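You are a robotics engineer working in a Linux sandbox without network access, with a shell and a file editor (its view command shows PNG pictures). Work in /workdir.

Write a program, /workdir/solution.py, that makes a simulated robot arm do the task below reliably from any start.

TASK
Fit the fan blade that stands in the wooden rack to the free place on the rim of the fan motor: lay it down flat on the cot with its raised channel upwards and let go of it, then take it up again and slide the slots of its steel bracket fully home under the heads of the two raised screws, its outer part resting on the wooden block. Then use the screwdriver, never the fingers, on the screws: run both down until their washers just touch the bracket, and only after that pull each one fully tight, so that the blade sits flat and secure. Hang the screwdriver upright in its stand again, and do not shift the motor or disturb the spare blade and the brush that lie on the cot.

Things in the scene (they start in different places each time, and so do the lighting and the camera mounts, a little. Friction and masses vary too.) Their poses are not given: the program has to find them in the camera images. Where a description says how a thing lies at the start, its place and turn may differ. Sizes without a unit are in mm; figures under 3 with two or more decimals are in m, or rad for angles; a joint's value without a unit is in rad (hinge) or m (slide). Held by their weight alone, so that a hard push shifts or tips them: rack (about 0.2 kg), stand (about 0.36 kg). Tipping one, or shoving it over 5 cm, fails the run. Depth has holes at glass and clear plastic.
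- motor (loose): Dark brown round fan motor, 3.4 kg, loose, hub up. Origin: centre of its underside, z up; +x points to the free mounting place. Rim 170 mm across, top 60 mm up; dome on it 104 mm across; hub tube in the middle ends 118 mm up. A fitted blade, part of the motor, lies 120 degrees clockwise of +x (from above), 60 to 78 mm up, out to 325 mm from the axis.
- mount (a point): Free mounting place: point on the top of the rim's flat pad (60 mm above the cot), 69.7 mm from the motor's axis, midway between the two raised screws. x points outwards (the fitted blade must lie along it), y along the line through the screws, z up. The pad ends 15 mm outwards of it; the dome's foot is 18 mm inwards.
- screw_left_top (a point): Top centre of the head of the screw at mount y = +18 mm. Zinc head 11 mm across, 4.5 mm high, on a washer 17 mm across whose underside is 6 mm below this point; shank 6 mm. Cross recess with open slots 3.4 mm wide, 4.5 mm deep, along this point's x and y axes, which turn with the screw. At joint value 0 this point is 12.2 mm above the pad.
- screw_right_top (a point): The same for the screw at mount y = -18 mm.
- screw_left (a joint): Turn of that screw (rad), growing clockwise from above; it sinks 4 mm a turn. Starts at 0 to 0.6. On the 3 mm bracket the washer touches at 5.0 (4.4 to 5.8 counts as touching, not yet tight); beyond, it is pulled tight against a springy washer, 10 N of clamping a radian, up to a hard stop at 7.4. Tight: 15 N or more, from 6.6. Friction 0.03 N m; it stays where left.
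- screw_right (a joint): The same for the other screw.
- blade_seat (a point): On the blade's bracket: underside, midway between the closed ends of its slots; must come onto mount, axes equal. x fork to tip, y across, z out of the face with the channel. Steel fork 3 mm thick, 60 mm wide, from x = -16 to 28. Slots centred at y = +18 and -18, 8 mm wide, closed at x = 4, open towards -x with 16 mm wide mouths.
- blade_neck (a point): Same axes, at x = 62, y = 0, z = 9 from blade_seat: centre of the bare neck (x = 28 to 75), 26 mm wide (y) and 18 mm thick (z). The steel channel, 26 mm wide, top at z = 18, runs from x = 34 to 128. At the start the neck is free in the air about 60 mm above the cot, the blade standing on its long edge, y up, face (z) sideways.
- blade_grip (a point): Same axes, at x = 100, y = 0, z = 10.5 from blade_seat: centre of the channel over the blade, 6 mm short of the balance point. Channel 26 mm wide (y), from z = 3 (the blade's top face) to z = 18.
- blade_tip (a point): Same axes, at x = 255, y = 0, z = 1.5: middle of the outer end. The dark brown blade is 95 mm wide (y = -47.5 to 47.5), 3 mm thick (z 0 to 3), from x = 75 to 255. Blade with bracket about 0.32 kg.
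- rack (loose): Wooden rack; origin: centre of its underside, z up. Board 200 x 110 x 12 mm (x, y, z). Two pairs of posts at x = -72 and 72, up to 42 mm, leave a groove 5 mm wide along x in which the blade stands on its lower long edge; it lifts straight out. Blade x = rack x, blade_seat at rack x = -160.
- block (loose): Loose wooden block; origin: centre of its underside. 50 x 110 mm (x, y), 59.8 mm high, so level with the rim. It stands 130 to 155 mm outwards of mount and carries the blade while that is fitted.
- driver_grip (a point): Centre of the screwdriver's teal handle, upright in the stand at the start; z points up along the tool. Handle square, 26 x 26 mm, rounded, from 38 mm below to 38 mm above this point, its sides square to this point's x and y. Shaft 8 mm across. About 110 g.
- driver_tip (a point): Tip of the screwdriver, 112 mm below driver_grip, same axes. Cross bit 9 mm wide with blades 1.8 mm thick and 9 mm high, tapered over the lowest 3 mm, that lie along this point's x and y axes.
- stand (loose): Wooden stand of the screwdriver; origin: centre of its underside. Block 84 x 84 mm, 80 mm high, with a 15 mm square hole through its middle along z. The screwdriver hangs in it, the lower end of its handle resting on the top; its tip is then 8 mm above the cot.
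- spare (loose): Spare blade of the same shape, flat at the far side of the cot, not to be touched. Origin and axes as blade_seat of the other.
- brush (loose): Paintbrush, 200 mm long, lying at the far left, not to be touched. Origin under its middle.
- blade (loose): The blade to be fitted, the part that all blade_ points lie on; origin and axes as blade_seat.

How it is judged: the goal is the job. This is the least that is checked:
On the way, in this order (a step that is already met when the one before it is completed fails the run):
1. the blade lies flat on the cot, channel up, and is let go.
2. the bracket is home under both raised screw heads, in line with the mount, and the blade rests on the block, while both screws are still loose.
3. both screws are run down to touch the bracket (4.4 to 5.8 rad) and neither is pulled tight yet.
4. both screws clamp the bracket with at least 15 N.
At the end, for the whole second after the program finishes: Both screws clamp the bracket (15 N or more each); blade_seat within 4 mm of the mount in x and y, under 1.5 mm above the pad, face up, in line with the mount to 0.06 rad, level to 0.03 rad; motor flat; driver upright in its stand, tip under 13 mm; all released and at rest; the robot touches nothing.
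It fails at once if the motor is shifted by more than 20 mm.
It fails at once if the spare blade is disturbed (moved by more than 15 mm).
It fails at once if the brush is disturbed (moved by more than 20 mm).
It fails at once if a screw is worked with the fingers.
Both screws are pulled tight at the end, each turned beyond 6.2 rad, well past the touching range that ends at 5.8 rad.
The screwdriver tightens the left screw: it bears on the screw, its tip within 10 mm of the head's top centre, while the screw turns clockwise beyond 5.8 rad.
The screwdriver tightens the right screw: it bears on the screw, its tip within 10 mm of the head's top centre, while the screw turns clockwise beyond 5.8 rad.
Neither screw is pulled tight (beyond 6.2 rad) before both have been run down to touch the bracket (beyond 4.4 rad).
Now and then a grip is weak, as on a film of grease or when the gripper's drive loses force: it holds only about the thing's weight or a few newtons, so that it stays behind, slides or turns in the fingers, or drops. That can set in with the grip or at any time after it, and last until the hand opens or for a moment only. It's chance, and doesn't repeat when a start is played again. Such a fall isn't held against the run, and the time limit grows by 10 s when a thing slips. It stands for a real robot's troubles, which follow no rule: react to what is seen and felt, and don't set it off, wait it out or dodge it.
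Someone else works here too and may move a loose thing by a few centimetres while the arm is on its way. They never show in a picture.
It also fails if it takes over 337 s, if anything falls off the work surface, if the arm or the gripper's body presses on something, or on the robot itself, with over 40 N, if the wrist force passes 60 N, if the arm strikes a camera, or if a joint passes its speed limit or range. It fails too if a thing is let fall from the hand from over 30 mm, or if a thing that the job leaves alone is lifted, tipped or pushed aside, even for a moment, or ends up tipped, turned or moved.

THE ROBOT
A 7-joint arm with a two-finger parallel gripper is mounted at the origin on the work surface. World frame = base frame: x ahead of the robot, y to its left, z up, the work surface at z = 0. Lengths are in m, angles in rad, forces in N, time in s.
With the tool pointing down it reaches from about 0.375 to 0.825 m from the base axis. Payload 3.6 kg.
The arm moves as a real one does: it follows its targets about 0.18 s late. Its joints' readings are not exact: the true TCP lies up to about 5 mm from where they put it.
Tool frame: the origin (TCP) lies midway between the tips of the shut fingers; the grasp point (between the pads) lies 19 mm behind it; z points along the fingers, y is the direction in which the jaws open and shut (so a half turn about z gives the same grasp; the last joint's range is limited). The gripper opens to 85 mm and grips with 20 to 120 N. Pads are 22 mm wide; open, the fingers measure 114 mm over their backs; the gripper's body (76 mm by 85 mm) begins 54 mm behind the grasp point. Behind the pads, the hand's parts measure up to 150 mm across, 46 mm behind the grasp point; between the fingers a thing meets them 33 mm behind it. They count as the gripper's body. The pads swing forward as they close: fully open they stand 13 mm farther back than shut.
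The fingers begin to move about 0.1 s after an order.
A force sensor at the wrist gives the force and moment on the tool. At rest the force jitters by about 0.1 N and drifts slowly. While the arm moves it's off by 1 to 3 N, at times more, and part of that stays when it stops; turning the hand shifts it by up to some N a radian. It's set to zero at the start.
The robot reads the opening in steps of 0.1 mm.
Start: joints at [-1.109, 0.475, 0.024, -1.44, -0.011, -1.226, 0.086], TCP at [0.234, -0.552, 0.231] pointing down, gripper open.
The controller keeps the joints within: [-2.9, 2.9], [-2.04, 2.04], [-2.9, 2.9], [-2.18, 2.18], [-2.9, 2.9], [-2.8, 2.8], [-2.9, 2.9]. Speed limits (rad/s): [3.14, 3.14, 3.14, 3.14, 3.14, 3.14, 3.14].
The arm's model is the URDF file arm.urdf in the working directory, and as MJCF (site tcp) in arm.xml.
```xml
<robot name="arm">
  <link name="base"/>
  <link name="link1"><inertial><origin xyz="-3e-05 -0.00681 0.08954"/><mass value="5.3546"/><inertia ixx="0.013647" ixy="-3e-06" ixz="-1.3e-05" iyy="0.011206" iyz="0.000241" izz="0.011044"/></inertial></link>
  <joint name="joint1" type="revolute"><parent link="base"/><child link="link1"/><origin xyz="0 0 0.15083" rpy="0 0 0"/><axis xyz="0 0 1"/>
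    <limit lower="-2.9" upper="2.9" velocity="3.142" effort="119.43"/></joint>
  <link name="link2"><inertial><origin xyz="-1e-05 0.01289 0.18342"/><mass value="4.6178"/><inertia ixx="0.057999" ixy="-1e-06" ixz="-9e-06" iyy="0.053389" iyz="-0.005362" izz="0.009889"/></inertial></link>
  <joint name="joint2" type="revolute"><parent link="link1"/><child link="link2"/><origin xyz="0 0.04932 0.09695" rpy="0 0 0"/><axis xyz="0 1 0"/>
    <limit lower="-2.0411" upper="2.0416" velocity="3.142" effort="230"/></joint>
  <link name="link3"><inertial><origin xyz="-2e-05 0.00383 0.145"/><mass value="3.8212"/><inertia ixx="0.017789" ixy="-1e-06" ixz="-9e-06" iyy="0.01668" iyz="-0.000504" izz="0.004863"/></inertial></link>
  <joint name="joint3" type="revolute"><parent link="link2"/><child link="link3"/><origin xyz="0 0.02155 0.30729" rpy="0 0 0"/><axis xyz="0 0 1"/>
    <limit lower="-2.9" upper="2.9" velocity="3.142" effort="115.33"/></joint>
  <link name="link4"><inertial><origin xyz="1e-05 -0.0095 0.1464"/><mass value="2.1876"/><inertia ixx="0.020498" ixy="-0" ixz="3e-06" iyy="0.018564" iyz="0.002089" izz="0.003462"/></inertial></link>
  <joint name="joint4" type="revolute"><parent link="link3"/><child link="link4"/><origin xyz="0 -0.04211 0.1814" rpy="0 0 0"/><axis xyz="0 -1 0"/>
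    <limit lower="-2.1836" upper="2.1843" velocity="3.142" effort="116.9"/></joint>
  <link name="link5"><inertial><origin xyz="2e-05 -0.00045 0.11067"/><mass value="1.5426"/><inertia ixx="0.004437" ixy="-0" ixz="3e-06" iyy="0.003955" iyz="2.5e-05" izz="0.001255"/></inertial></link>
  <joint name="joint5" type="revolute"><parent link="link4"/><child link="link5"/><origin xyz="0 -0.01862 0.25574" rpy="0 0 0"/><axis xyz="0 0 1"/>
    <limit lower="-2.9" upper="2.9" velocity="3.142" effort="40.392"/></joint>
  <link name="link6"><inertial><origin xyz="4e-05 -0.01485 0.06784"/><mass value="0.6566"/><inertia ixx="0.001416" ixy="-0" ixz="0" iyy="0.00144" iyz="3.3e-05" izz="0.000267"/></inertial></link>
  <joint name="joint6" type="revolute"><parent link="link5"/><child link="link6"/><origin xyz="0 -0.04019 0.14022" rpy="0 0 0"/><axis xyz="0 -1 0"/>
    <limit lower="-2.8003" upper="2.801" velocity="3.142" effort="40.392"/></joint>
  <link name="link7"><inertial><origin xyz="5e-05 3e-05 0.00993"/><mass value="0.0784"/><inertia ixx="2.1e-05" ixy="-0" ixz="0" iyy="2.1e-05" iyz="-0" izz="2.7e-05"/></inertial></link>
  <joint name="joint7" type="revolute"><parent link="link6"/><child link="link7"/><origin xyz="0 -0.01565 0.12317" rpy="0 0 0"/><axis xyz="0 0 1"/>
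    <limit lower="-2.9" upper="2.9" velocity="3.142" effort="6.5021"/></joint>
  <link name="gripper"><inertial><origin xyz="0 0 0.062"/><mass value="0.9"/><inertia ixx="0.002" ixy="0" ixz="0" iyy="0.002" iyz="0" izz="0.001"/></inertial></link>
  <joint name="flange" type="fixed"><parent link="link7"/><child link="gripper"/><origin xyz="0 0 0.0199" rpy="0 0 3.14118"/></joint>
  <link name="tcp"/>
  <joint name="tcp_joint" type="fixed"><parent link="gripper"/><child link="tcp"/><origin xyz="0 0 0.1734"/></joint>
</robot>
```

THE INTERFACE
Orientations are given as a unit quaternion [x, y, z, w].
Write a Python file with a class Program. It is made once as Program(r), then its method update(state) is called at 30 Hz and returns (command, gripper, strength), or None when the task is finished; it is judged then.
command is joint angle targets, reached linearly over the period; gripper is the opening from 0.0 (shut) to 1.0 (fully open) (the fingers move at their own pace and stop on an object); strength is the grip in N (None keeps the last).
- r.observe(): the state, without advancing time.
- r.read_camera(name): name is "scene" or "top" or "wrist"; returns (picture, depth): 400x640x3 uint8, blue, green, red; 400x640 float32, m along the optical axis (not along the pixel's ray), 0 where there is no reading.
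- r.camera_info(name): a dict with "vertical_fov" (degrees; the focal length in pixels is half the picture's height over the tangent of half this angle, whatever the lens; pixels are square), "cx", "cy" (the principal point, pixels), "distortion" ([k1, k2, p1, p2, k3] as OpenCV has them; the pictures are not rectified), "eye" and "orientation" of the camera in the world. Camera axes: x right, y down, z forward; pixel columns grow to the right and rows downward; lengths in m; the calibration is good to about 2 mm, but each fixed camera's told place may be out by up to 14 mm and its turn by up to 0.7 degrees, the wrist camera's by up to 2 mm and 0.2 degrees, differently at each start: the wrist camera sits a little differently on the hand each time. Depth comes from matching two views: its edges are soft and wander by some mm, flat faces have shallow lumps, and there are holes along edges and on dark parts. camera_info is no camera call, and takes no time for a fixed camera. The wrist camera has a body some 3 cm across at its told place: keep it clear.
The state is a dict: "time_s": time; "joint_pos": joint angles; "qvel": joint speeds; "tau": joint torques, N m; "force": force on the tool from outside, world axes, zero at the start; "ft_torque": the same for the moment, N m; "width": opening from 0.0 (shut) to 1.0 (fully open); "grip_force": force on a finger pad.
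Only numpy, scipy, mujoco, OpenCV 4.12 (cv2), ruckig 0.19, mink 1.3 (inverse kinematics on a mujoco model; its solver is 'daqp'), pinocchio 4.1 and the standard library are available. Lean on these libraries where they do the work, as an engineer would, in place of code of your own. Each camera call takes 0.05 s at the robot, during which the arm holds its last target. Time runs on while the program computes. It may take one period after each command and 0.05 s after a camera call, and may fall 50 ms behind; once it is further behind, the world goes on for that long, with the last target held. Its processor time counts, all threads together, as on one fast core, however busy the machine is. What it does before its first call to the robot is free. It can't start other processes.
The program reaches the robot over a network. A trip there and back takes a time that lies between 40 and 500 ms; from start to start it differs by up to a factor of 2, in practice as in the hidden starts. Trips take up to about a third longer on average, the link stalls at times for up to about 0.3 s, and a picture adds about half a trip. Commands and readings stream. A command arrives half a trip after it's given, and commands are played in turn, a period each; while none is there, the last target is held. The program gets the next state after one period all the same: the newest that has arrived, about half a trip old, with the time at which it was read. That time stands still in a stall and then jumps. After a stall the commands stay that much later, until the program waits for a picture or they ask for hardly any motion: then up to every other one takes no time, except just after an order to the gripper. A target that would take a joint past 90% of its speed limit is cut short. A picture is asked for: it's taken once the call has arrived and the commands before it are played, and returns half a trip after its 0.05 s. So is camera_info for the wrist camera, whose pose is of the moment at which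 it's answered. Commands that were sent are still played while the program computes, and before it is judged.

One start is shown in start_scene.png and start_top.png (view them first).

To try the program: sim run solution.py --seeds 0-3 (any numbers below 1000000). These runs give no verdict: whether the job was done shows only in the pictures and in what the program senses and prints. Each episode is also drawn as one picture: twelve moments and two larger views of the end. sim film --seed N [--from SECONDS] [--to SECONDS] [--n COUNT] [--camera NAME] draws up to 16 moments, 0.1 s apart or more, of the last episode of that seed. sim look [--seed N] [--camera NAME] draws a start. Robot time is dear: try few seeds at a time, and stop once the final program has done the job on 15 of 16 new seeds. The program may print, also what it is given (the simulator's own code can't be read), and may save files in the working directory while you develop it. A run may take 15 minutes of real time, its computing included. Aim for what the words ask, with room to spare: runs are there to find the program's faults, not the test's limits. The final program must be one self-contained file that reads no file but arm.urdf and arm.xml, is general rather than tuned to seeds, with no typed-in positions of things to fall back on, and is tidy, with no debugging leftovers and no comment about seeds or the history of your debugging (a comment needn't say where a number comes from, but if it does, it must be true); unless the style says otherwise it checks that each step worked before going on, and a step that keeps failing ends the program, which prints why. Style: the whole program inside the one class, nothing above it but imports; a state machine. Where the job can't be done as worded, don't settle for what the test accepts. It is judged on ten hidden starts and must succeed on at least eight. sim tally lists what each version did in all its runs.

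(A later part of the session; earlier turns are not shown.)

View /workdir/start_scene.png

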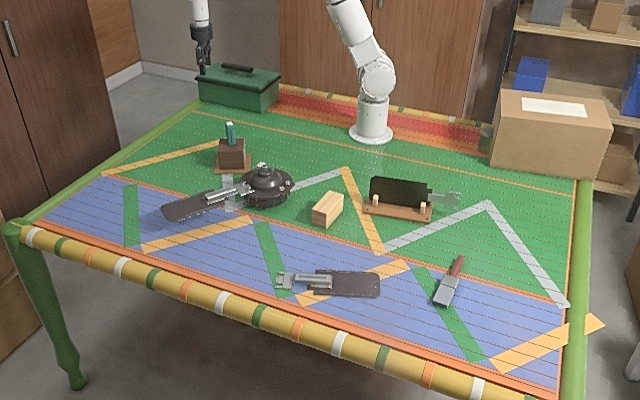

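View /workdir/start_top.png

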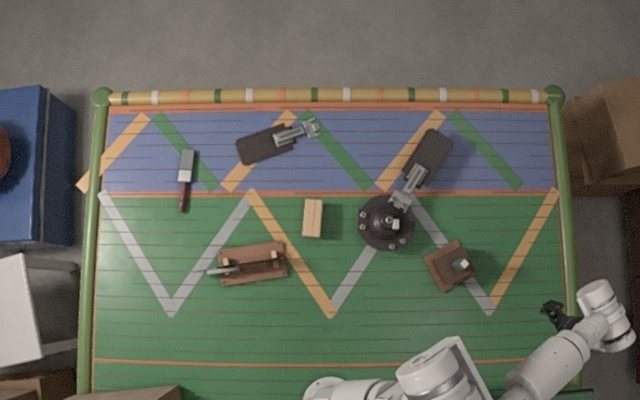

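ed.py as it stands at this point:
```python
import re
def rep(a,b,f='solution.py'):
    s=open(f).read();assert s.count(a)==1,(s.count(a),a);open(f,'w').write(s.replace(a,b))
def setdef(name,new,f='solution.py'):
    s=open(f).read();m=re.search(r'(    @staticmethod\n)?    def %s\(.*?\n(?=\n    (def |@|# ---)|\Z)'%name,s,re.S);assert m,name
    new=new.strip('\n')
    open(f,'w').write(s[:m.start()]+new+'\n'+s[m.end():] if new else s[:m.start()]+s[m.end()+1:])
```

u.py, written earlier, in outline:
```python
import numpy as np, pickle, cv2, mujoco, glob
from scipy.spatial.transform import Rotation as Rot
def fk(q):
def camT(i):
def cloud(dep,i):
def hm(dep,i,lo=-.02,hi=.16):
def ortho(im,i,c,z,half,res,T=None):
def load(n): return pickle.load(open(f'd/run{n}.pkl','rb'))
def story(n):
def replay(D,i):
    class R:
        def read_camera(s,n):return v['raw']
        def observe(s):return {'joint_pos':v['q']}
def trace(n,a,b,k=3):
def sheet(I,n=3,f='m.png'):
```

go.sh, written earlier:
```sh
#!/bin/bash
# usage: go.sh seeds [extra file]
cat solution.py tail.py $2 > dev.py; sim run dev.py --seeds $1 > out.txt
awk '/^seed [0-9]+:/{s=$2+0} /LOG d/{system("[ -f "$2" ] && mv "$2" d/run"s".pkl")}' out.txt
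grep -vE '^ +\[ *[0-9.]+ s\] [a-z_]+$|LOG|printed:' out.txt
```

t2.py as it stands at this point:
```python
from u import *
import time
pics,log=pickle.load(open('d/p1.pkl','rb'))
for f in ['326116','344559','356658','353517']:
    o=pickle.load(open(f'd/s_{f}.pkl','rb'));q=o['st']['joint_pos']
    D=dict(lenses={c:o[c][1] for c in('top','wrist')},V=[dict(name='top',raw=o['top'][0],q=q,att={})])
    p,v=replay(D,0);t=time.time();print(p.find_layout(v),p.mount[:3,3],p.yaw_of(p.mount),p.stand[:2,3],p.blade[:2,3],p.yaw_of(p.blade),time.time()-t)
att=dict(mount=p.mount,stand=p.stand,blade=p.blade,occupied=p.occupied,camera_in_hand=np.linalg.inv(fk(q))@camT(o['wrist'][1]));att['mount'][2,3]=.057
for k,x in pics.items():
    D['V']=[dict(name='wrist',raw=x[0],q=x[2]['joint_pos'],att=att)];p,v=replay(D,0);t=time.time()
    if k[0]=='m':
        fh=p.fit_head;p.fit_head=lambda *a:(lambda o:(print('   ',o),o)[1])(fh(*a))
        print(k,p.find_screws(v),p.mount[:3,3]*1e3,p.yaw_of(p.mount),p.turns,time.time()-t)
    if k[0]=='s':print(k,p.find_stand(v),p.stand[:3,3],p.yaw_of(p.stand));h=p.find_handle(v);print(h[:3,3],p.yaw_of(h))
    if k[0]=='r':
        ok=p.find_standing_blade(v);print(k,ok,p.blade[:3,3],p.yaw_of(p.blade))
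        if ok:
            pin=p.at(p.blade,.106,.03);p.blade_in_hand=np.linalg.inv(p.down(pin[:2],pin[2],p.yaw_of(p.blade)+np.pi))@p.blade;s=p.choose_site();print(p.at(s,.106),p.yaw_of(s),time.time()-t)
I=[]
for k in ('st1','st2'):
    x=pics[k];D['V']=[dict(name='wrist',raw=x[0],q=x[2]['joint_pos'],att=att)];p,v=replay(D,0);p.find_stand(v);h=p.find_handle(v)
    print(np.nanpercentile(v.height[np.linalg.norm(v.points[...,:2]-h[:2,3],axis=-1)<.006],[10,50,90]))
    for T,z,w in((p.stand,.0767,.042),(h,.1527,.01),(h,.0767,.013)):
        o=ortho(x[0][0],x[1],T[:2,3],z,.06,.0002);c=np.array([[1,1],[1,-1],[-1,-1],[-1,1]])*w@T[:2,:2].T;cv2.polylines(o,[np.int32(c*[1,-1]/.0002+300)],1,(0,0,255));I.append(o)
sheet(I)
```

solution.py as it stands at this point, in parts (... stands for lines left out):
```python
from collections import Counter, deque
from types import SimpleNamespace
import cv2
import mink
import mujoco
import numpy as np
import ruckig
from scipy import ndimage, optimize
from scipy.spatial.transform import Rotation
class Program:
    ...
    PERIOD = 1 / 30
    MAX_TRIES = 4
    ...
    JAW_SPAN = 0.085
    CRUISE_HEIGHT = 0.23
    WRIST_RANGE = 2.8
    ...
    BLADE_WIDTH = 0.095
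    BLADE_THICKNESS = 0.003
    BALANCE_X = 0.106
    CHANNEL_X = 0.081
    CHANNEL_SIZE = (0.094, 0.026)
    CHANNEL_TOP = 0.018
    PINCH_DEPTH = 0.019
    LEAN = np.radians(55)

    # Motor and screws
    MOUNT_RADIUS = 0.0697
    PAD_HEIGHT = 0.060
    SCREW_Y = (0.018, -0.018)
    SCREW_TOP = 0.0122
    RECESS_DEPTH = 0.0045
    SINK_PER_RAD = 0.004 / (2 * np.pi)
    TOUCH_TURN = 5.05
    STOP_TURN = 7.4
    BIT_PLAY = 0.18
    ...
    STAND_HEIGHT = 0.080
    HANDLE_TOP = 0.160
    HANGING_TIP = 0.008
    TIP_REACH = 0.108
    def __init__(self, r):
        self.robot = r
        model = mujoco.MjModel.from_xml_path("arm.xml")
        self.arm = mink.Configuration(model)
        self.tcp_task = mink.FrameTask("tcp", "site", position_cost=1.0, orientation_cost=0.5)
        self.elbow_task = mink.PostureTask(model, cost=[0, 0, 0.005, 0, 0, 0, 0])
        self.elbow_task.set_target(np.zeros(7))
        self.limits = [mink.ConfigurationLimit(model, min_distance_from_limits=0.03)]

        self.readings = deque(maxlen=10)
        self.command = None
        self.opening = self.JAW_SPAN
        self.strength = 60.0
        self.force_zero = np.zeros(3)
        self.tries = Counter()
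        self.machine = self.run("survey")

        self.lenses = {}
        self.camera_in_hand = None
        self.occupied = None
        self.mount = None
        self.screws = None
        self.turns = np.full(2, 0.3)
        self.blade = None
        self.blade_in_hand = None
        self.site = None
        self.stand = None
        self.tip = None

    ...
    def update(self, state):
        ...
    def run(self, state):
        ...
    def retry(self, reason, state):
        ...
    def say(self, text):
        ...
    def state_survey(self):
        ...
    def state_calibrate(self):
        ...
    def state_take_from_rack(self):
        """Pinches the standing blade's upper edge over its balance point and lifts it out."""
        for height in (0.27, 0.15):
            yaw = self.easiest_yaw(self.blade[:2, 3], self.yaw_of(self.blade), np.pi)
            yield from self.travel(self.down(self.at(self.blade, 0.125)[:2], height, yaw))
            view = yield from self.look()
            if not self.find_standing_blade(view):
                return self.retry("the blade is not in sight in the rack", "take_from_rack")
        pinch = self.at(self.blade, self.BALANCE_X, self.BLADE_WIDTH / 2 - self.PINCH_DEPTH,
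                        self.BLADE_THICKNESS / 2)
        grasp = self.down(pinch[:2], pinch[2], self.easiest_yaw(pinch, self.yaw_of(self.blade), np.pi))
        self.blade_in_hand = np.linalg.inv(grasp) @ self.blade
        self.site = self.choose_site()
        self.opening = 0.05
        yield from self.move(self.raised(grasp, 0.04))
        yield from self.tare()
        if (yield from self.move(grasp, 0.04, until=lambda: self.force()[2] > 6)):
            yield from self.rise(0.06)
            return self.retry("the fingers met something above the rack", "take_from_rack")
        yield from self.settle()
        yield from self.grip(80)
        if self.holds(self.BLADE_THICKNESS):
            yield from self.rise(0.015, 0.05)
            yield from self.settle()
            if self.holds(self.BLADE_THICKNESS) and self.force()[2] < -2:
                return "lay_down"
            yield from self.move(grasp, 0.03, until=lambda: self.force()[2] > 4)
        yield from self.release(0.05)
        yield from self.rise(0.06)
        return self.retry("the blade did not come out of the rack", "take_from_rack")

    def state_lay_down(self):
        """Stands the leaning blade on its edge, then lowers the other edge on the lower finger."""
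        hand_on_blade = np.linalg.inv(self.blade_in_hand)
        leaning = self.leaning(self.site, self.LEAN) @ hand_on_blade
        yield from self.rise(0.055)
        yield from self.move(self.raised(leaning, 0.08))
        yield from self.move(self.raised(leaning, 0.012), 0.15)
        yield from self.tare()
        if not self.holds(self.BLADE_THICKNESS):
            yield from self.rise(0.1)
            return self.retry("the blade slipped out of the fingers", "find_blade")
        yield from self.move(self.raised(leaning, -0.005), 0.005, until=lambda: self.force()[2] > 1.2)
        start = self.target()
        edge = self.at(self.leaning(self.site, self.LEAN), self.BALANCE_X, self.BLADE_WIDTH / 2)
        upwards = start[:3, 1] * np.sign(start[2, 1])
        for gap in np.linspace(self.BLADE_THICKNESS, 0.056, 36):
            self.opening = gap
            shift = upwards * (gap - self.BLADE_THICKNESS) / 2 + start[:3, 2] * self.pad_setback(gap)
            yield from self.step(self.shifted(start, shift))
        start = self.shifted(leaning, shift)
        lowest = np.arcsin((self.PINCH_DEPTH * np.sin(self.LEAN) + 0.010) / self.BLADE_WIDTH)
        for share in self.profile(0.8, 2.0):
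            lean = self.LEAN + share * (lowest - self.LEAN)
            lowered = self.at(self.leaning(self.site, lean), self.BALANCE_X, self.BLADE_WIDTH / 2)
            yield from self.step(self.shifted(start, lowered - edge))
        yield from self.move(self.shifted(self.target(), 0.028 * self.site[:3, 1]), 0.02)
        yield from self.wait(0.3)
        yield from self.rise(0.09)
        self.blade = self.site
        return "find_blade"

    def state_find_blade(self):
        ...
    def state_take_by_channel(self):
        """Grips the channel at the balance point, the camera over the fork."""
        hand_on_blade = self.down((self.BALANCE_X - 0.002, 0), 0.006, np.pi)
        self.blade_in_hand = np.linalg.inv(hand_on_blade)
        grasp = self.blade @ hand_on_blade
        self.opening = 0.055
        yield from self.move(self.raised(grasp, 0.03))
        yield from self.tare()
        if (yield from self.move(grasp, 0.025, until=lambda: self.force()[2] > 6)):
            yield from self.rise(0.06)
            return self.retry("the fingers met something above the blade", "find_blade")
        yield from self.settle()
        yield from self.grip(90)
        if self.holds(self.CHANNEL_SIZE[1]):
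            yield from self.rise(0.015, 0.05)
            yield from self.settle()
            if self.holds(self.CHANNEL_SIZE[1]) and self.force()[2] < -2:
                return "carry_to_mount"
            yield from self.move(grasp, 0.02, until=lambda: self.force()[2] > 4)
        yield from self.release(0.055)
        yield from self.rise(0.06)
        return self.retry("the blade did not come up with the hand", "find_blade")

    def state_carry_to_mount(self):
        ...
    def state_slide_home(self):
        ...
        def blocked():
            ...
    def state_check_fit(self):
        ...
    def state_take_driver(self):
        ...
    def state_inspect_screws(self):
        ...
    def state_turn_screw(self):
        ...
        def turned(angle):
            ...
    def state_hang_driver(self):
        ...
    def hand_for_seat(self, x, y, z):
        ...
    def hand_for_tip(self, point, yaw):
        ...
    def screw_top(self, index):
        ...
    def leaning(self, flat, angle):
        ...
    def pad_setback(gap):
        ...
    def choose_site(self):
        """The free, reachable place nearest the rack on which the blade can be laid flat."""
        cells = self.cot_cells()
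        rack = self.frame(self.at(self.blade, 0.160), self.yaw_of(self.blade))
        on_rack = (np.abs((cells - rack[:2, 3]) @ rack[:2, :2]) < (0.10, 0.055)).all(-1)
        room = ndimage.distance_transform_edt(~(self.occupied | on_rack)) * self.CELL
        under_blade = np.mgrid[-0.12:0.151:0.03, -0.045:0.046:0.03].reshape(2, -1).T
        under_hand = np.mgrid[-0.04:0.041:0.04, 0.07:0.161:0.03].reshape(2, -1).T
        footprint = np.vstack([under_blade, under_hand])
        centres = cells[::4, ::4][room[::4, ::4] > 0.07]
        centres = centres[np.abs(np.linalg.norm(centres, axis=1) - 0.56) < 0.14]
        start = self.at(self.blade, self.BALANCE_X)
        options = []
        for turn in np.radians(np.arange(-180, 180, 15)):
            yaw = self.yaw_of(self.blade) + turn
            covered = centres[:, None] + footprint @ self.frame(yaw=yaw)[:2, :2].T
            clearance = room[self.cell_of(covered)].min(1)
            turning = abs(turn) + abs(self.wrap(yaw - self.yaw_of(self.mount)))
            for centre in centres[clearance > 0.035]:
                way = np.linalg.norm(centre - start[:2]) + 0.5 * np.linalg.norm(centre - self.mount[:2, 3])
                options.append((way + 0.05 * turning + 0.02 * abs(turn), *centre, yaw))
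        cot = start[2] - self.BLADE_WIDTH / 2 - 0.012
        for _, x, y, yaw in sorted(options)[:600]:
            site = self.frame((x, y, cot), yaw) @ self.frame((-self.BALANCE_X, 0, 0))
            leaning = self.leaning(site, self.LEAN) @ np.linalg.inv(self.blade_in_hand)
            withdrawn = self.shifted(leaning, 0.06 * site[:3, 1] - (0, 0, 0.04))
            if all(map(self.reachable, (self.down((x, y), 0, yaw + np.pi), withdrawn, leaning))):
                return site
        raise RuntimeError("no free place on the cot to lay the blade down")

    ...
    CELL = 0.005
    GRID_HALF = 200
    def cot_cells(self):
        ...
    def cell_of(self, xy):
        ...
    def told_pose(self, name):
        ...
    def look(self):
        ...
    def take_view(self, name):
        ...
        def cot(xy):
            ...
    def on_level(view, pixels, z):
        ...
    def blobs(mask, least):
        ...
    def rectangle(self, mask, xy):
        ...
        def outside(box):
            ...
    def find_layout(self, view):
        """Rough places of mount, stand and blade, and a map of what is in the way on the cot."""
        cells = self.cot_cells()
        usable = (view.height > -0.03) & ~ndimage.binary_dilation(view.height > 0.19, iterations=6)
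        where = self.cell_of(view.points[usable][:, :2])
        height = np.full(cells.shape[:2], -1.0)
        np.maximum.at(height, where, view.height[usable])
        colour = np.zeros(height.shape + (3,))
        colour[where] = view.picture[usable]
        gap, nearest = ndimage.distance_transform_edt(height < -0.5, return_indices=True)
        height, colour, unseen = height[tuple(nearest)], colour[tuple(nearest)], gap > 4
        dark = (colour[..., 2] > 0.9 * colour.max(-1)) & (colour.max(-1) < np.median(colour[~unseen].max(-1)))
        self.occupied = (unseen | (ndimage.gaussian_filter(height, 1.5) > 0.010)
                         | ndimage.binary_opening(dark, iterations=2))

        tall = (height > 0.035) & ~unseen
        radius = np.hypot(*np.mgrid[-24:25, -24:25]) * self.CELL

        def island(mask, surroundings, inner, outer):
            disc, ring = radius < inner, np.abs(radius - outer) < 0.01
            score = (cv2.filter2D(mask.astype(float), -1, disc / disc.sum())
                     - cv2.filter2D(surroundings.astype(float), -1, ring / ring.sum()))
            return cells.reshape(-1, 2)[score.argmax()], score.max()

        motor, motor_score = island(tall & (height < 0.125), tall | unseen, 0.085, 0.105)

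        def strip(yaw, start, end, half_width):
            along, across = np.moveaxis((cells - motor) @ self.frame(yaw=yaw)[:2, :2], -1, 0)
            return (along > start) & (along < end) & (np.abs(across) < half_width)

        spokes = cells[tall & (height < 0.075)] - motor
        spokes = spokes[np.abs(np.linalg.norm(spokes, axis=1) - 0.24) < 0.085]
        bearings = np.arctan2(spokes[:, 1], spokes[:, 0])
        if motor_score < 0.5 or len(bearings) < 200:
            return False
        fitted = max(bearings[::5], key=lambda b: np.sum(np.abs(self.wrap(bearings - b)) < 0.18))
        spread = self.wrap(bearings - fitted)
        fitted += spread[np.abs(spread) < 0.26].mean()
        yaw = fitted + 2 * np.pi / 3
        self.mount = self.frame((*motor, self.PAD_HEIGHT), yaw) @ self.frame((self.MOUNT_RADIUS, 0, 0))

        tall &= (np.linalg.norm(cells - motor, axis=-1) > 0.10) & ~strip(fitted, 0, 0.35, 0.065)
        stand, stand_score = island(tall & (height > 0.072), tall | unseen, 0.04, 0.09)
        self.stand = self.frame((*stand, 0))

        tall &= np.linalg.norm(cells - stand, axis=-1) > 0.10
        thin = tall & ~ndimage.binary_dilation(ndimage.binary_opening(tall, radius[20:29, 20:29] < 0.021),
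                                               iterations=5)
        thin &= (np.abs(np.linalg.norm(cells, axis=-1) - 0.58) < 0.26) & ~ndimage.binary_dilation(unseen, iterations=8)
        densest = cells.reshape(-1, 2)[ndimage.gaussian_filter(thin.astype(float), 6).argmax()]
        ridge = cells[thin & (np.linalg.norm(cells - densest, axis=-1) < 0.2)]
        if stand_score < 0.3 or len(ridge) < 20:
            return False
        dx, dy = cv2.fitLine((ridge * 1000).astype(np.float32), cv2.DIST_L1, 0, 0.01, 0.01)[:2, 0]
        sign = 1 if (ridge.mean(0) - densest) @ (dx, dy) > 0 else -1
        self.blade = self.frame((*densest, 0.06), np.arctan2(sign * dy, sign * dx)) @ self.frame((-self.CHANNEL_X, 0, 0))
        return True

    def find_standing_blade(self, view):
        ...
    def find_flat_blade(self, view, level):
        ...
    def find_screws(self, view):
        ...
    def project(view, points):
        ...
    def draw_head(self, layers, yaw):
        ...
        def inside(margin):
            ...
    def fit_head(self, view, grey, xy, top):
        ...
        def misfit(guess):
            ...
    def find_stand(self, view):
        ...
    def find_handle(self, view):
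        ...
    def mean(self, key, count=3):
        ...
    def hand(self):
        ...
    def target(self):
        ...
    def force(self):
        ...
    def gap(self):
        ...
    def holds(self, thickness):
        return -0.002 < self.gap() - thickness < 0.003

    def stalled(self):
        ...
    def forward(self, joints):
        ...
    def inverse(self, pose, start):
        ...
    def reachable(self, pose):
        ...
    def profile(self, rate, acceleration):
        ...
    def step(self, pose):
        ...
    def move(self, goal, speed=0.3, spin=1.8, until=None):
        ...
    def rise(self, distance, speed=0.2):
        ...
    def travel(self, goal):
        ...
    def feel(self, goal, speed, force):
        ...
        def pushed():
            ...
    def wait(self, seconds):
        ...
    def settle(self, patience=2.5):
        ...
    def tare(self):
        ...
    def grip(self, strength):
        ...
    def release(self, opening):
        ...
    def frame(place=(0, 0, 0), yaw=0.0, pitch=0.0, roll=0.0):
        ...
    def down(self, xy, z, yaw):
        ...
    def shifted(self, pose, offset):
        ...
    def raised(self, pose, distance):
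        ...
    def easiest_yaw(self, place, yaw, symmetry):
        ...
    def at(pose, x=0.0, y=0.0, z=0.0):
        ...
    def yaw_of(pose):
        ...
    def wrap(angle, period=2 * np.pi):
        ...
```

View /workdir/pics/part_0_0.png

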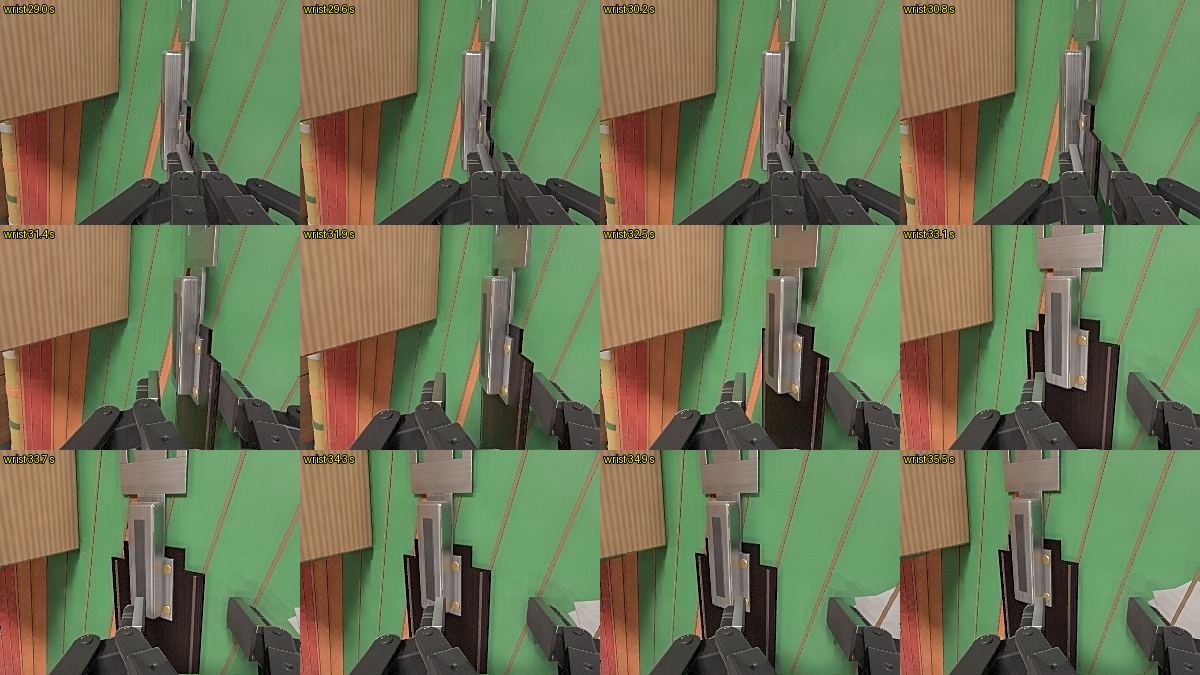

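```bash
cd /workdir; python3 - <<'E'
from ed import *
rep("np.radians(55)","np.radians(33)")
rep("return -0.002 < self.gap() - thickness < 0.003","return max(thickness - 0.0045, 0.0004) < self.gap() < thickness + 0.002")
rep("self.BLADE_THICKNESS, 0.056, 36)","self.BLADE_THICKNESS, self.JAW_SPAN, 54)")
rep("self.raised(leaning, 0.012), 0.15","self.raised(leaning, 0.008), 0.15")
rep("self.raised(leaning, -0.005), 0.005","self.raised(leaning, -0.005), 0.004")
rep("self.grip(80)","self.grip(70)");rep("self.grip(90)","self.grip(70)")
rep("np.sin(self.LEAN) + 0.010)","np.sin(self.LEAN) + 0.011)")
rep("0.028 * self.site","0.032 * self.site")
rep("""iterations=2))

        tall =""","""iterations=2))
        self.towering = unseen | (height > 0.10)

        tall =""")
rep("""        self.occupied = None
""","""        self.occupied = None
        self.towering = None
""")
rep("""        room = ndimage.distance_transform_edt(~(self.occupied | on_rack)) * self.CELL
""","""        room = np.minimum(ndimage.distance_transform_edt(~(self.occupied | on_rack), self.CELL),
                          ndimage.distance_transform_edt(~self.towering, self.CELL) - 0.08)
""")
E
cat > t3.py <<'E'
from u import *
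import time
I=[]
for f in ['326116','344559','356658','353517']:
    o=pickle.load(open(f'd/s_{f}.pkl','rb'));q=o['st']['joint_pos']
    D=dict(lenses={c:o[c][1] for c in('top','wrist')},V=[dict(name='top',raw=o['top'][0],q=q,att={})])
    p,v=replay(D,0);p.find_layout(v);p.blade=p.blade@p.frame(roll=np.pi/2);t=time.time()
    pin=p.at(p.blade,.106,.03);p.blade_in_hand=np.linalg.inv(p.down(pin[:2],pin[2],p.yaw_of(p.blade)+np.pi))@p.blade;s=p.choose_site();print(p.at(s,.106),p.yaw_of(s),time.time()-t,p.arm.q)
    im=np.dstack([p.occupied*200,p.occupied*200,p.towering*255]).astype(np.uint8)
    cv2.polylines(im,[np.int32([p.cell_of(p.at(s,x,y)[:2])[::-1] for x,y in((-.016,0),(.075,.047),(.1,.16),(.13,.047),(.255,.047),(.255,-.047),(.075,-.047))])],1,(0,255,0));I.append(im[::-1,::-1][:240])
sheet(I,2)
E
python3 t3.py
```

View /workdir/m.png

```text
[0.38   0.44   0.0005] 0.20305848982445385 0.05926775932312012 [ 1.1974  1.1855 -0.     -1.0284 -0.4897 -1.8092 -2.0359]
[0.36   0.48   0.0005] 0.19049168493858962 0.026042938232421875 [ 1.2352  1.2567 -0.     -0.8585 -0.464  -1.9159 -2.0444]
[0.26   0.42   0.0005] -1.494024395942688 0.023674726486206055 [ 0.7375  1.0332  0.     -1.2578  0.5465 -1.7098 -1.0859]
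[0.28   0.5    0.0005] 0.2617993440877595 0.03942060470581055 [ 1.3607  1.2163 -0.     -0.9466 -0.4135 -1.8922 -1.9792]
```

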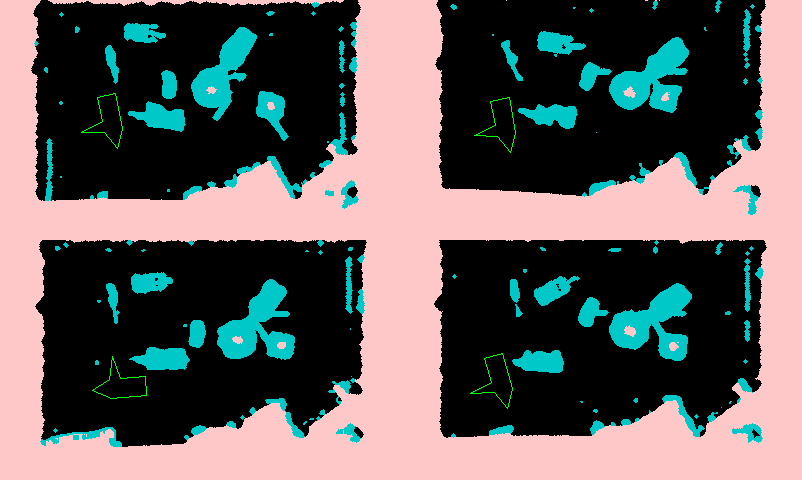

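```bash
cd /workdir; python3 - <<'E'
from ed import *
rep("""            turning = abs(turn) + abs(self.wrap(yaw - self.yaw_of(self.mount)))
            for centre in centres[clearance > 0.035]:
                way = np.linalg.norm(centre - start[:2]) + 0.5 * np.linalg.norm(centre - self.mount[:2, 3])
                options.append((way + 0.05 * turning + 0.02 * abs(turn), *centre, yaw))
""","""            cost = (np.linalg.norm(centres - start[:2], axis=1) + 0.5 * np.linalg.norm(centres - self.mount[:2, 3], axis=1)
                    + 0.08 * abs(turn) - 5 * np.minimum(clearance, 0.07))
            options += [(cost[i], *centres[i], yaw) for i in np.flatnonzero(clearance > 0.03)]
""")
rep("""(unseen | (ndimage.gaussian_filter(height, 1.5) > 0.010)
                         | ndimage.binary_opening(dark, iterations=2))""","""unseen | ndimage.binary_opening(dark | (ndimage.gaussian_filter(height, 1.5) > 0.010),
                                                        iterations=2)""")
E
./go.sh 0; python3 -c "
from u import *
story(0);views(0,range(6,24))"
```

View /workdir/m.png

```text
seed 0: ran (171.75 s, 2.62 s of it while the program computed)
  peaks (forces smoothed over 0.04 s; joint_speed as a share of its limit): {'wrist_N': 13.45, 'joint_speed': 0.57}
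    [ 70.1 s] seat [ 0.115  -0.8042 -0.096 ] -0.002
    [ 91.4 s] tip [0.     0.     0.1077]
    [ 97.2 s] depth 4.44 [-0.0222  0.1469  2.5154] stroke 4.815417545325306
    [102.3 s] expect [5.05   0.3855]
    [112.0 s] depth 4.58 [-0.2126  0.1225  2.5128] stroke 4.837247718809478
    [117.1 s] expect [4.902 5.05 ]
    [126.0 s] depth 4.46 [-0.0199  0.1847  2.5116] stroke 2.673345856668369
    [134.2 s] expect [7.4568 4.9078]
    [143.2 s] depth 4.60 [-0.1251  0.4043  2.7231] stroke 2.665459321016654
    [151.7 s] expect [8.0922 7.4748]
    [169.8 s] done: blade fitted, both screws tight, screwdriver in its stand
seed 0 drawn, picture: /workdir/pics/film_7_0.png
1 run
   0.0 survey
   0.1      view 0
   0.1      find_layout True [390. 451.  60.] [-1.5708  0.      0.    ]
   0.1 calibrate
   4.4      view 1
   4.4      find_screws True [574.3913 -73.4316  56.5993] [1.1467 0.     0.    ] [0.4026 0.392 ] [np.float64(0.87), np.float64(0.88)] 36.3
   6.3      view 2
   6.3      find_screws True [574.3238 -73.3309  56.7443] [1.1455 0.     0.    ] [0.4132 0.3872] [np.float64(0.86), np.float64(0.87)] 36.32
   9.7      view 3
   9.7      find_screws True [574.1847 -77.9567  56.7722] [1.1469 0.     0.    ] [0.4091 0.3902] [np.float64(0.8), np.float64(0.82)] 36.42
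   9.7 take_from_rack
  13.8      view 4
  13.8      find_standing_blade True [389.6319 456.6233  55.96  ] [-1.595   0.      1.5708]
  15.9      view 5
  15.9      find_standing_blade True [390.0142 457.0988  56.4836] [-1.5971  0.      1.5708]
  15.9      choose_site  [242.7869 645.9634  -3.0164] [-1.5971  0.      0.    ]
  22.2 lay_down
  35.9 find_blade
  38.2      view 6
  38.2      find_flat_blade True [268.6113 645.6454  -3.2885] [-1.5906  0.      0.    ]
  38.2 take_by_channel
  44.6 carry_to_mount
  49.5      view 7
  49.5      find_screws True [575.0696 -76.2646  56.7722] [1.1477 0.     0.    ] [0.4263 0.3886] [np.float64(0.84), np.float64(0.8)] 36.52
  51.0 slide_home
  66.9 check_fit
  70.1      view 8
  70.1      find_screws True [573.7283 -77.4935  56.7722] [1.1488 0.     0.    ] [0.4212 0.4   ] [np.float64(0.82), np.float64(0.82)] 36.41
  70.1      find_flat_blade True [574.509  -77.718   56.6762] [1.1471 0.     0.    ]
  70.1 seat [ 0.115  -0.8042 -0.096 ] -0.002
  70.1 take_driver
  73.8      view 9
  73.8      find_stand True [ 466.8864 -352.7448   -3.7015] [3.0331 0.     0.    ]
  73.8      find_handle  [ 466.7593 -352.1822  156.278 ] [1.5537 0.     0.    ]
  75.6      view 10
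  75.6      find_stand True [ 467.1805 -352.6783   -3.4562] [3.0358 0.     0.    ]
  75.6      find_handle  [ 467.1337 -352.5042  156.9719] [-0.0094  0.      0.    ]
  79.2      view 11
  81.9      view 12
  83.9      view 13
  85.9 inspect_screws
  87.2      view 14
  87.2      find_screws True [573.8456 -76.7229  56.7722] [1.1473 0.     0.    ] [0.4146 0.3855] [np.float64(0.84), np.float64(0.85)] 36.34
  91.4 tip [0.     0.     0.1077]
  91.9 turn_screw
  97.2 depth 4.44 [-0.0222  0.1469  2.5154] stroke 4.815417545325306
 102.3 expect [5.05   0.3855]
 102.9 inspect_screws
 106.2      view 15
 106.2      find_screws True [573.9133 -76.7745  56.7722] [1.1459 0.     0.    ] [4.902  0.3928] [np.float64(0.83), np.float64(0.86)] 36.23
 106.2 turn_screw
 112.0 depth 4.58 [-0.2126  0.1225  2.5128] stroke 4.837247718809478
 117.1 expect [4.902 5.05 ]
 117.6 inspect_screws
 120.8      view 16
 120.8      find_screws True [573.8867 -76.7488  56.7722] [1.1463 0.     0.    ] [4.9067 4.9078] [np.float64(0.85), np.float64(0.86)] 36.32
 120.8 turn_screw
 126.0 depth 4.46 [-0.0199  0.1847  2.5116] stroke 2.673345856668369
 134.2 expect [7.4568 4.9078]
 134.7 inspect_screws
 137.8      view 17
 137.8      find_screws True [571.5924 -76.7607  56.7722] [1.1712 0.     0.    ] [8.0922 4.9145] [np.float64(0.83), np.float64(0.86)] 36.37
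 137.8 turn_screw
 143.2 depth 4.60 [-0.1251  0.4043  2.7231] stroke 2.665459321016654
 151.7 expect [8.0922 7.4748]
 152.2 inspect_screws
 155.2      view 18
 155.2      find_screws True [569.6605 -76.2714  56.7722] [1.1812 0.     0.    ] [8.0838 8.0397] [np.float64(0.85), np.float64(0.85)] 36.44
 155.2 hang_driver
 158.7      view 19
 158.7      find_stand True [ 466.3635 -352.4412   -3.6577] [1.4616 0.     0.    ]
 161.0      view 20
 169.8      view 21
 169.8      find_stand True [ 466.678  -352.4905   -3.4308] [3.0309 0.     0.    ]
 169.8      find_handle  [ 466.5385 -352.2923  156.984 ] [1.4716 0.     0.    ]
 169.8 done: blade fitted, both screws tight, screwdriver in its stand
```

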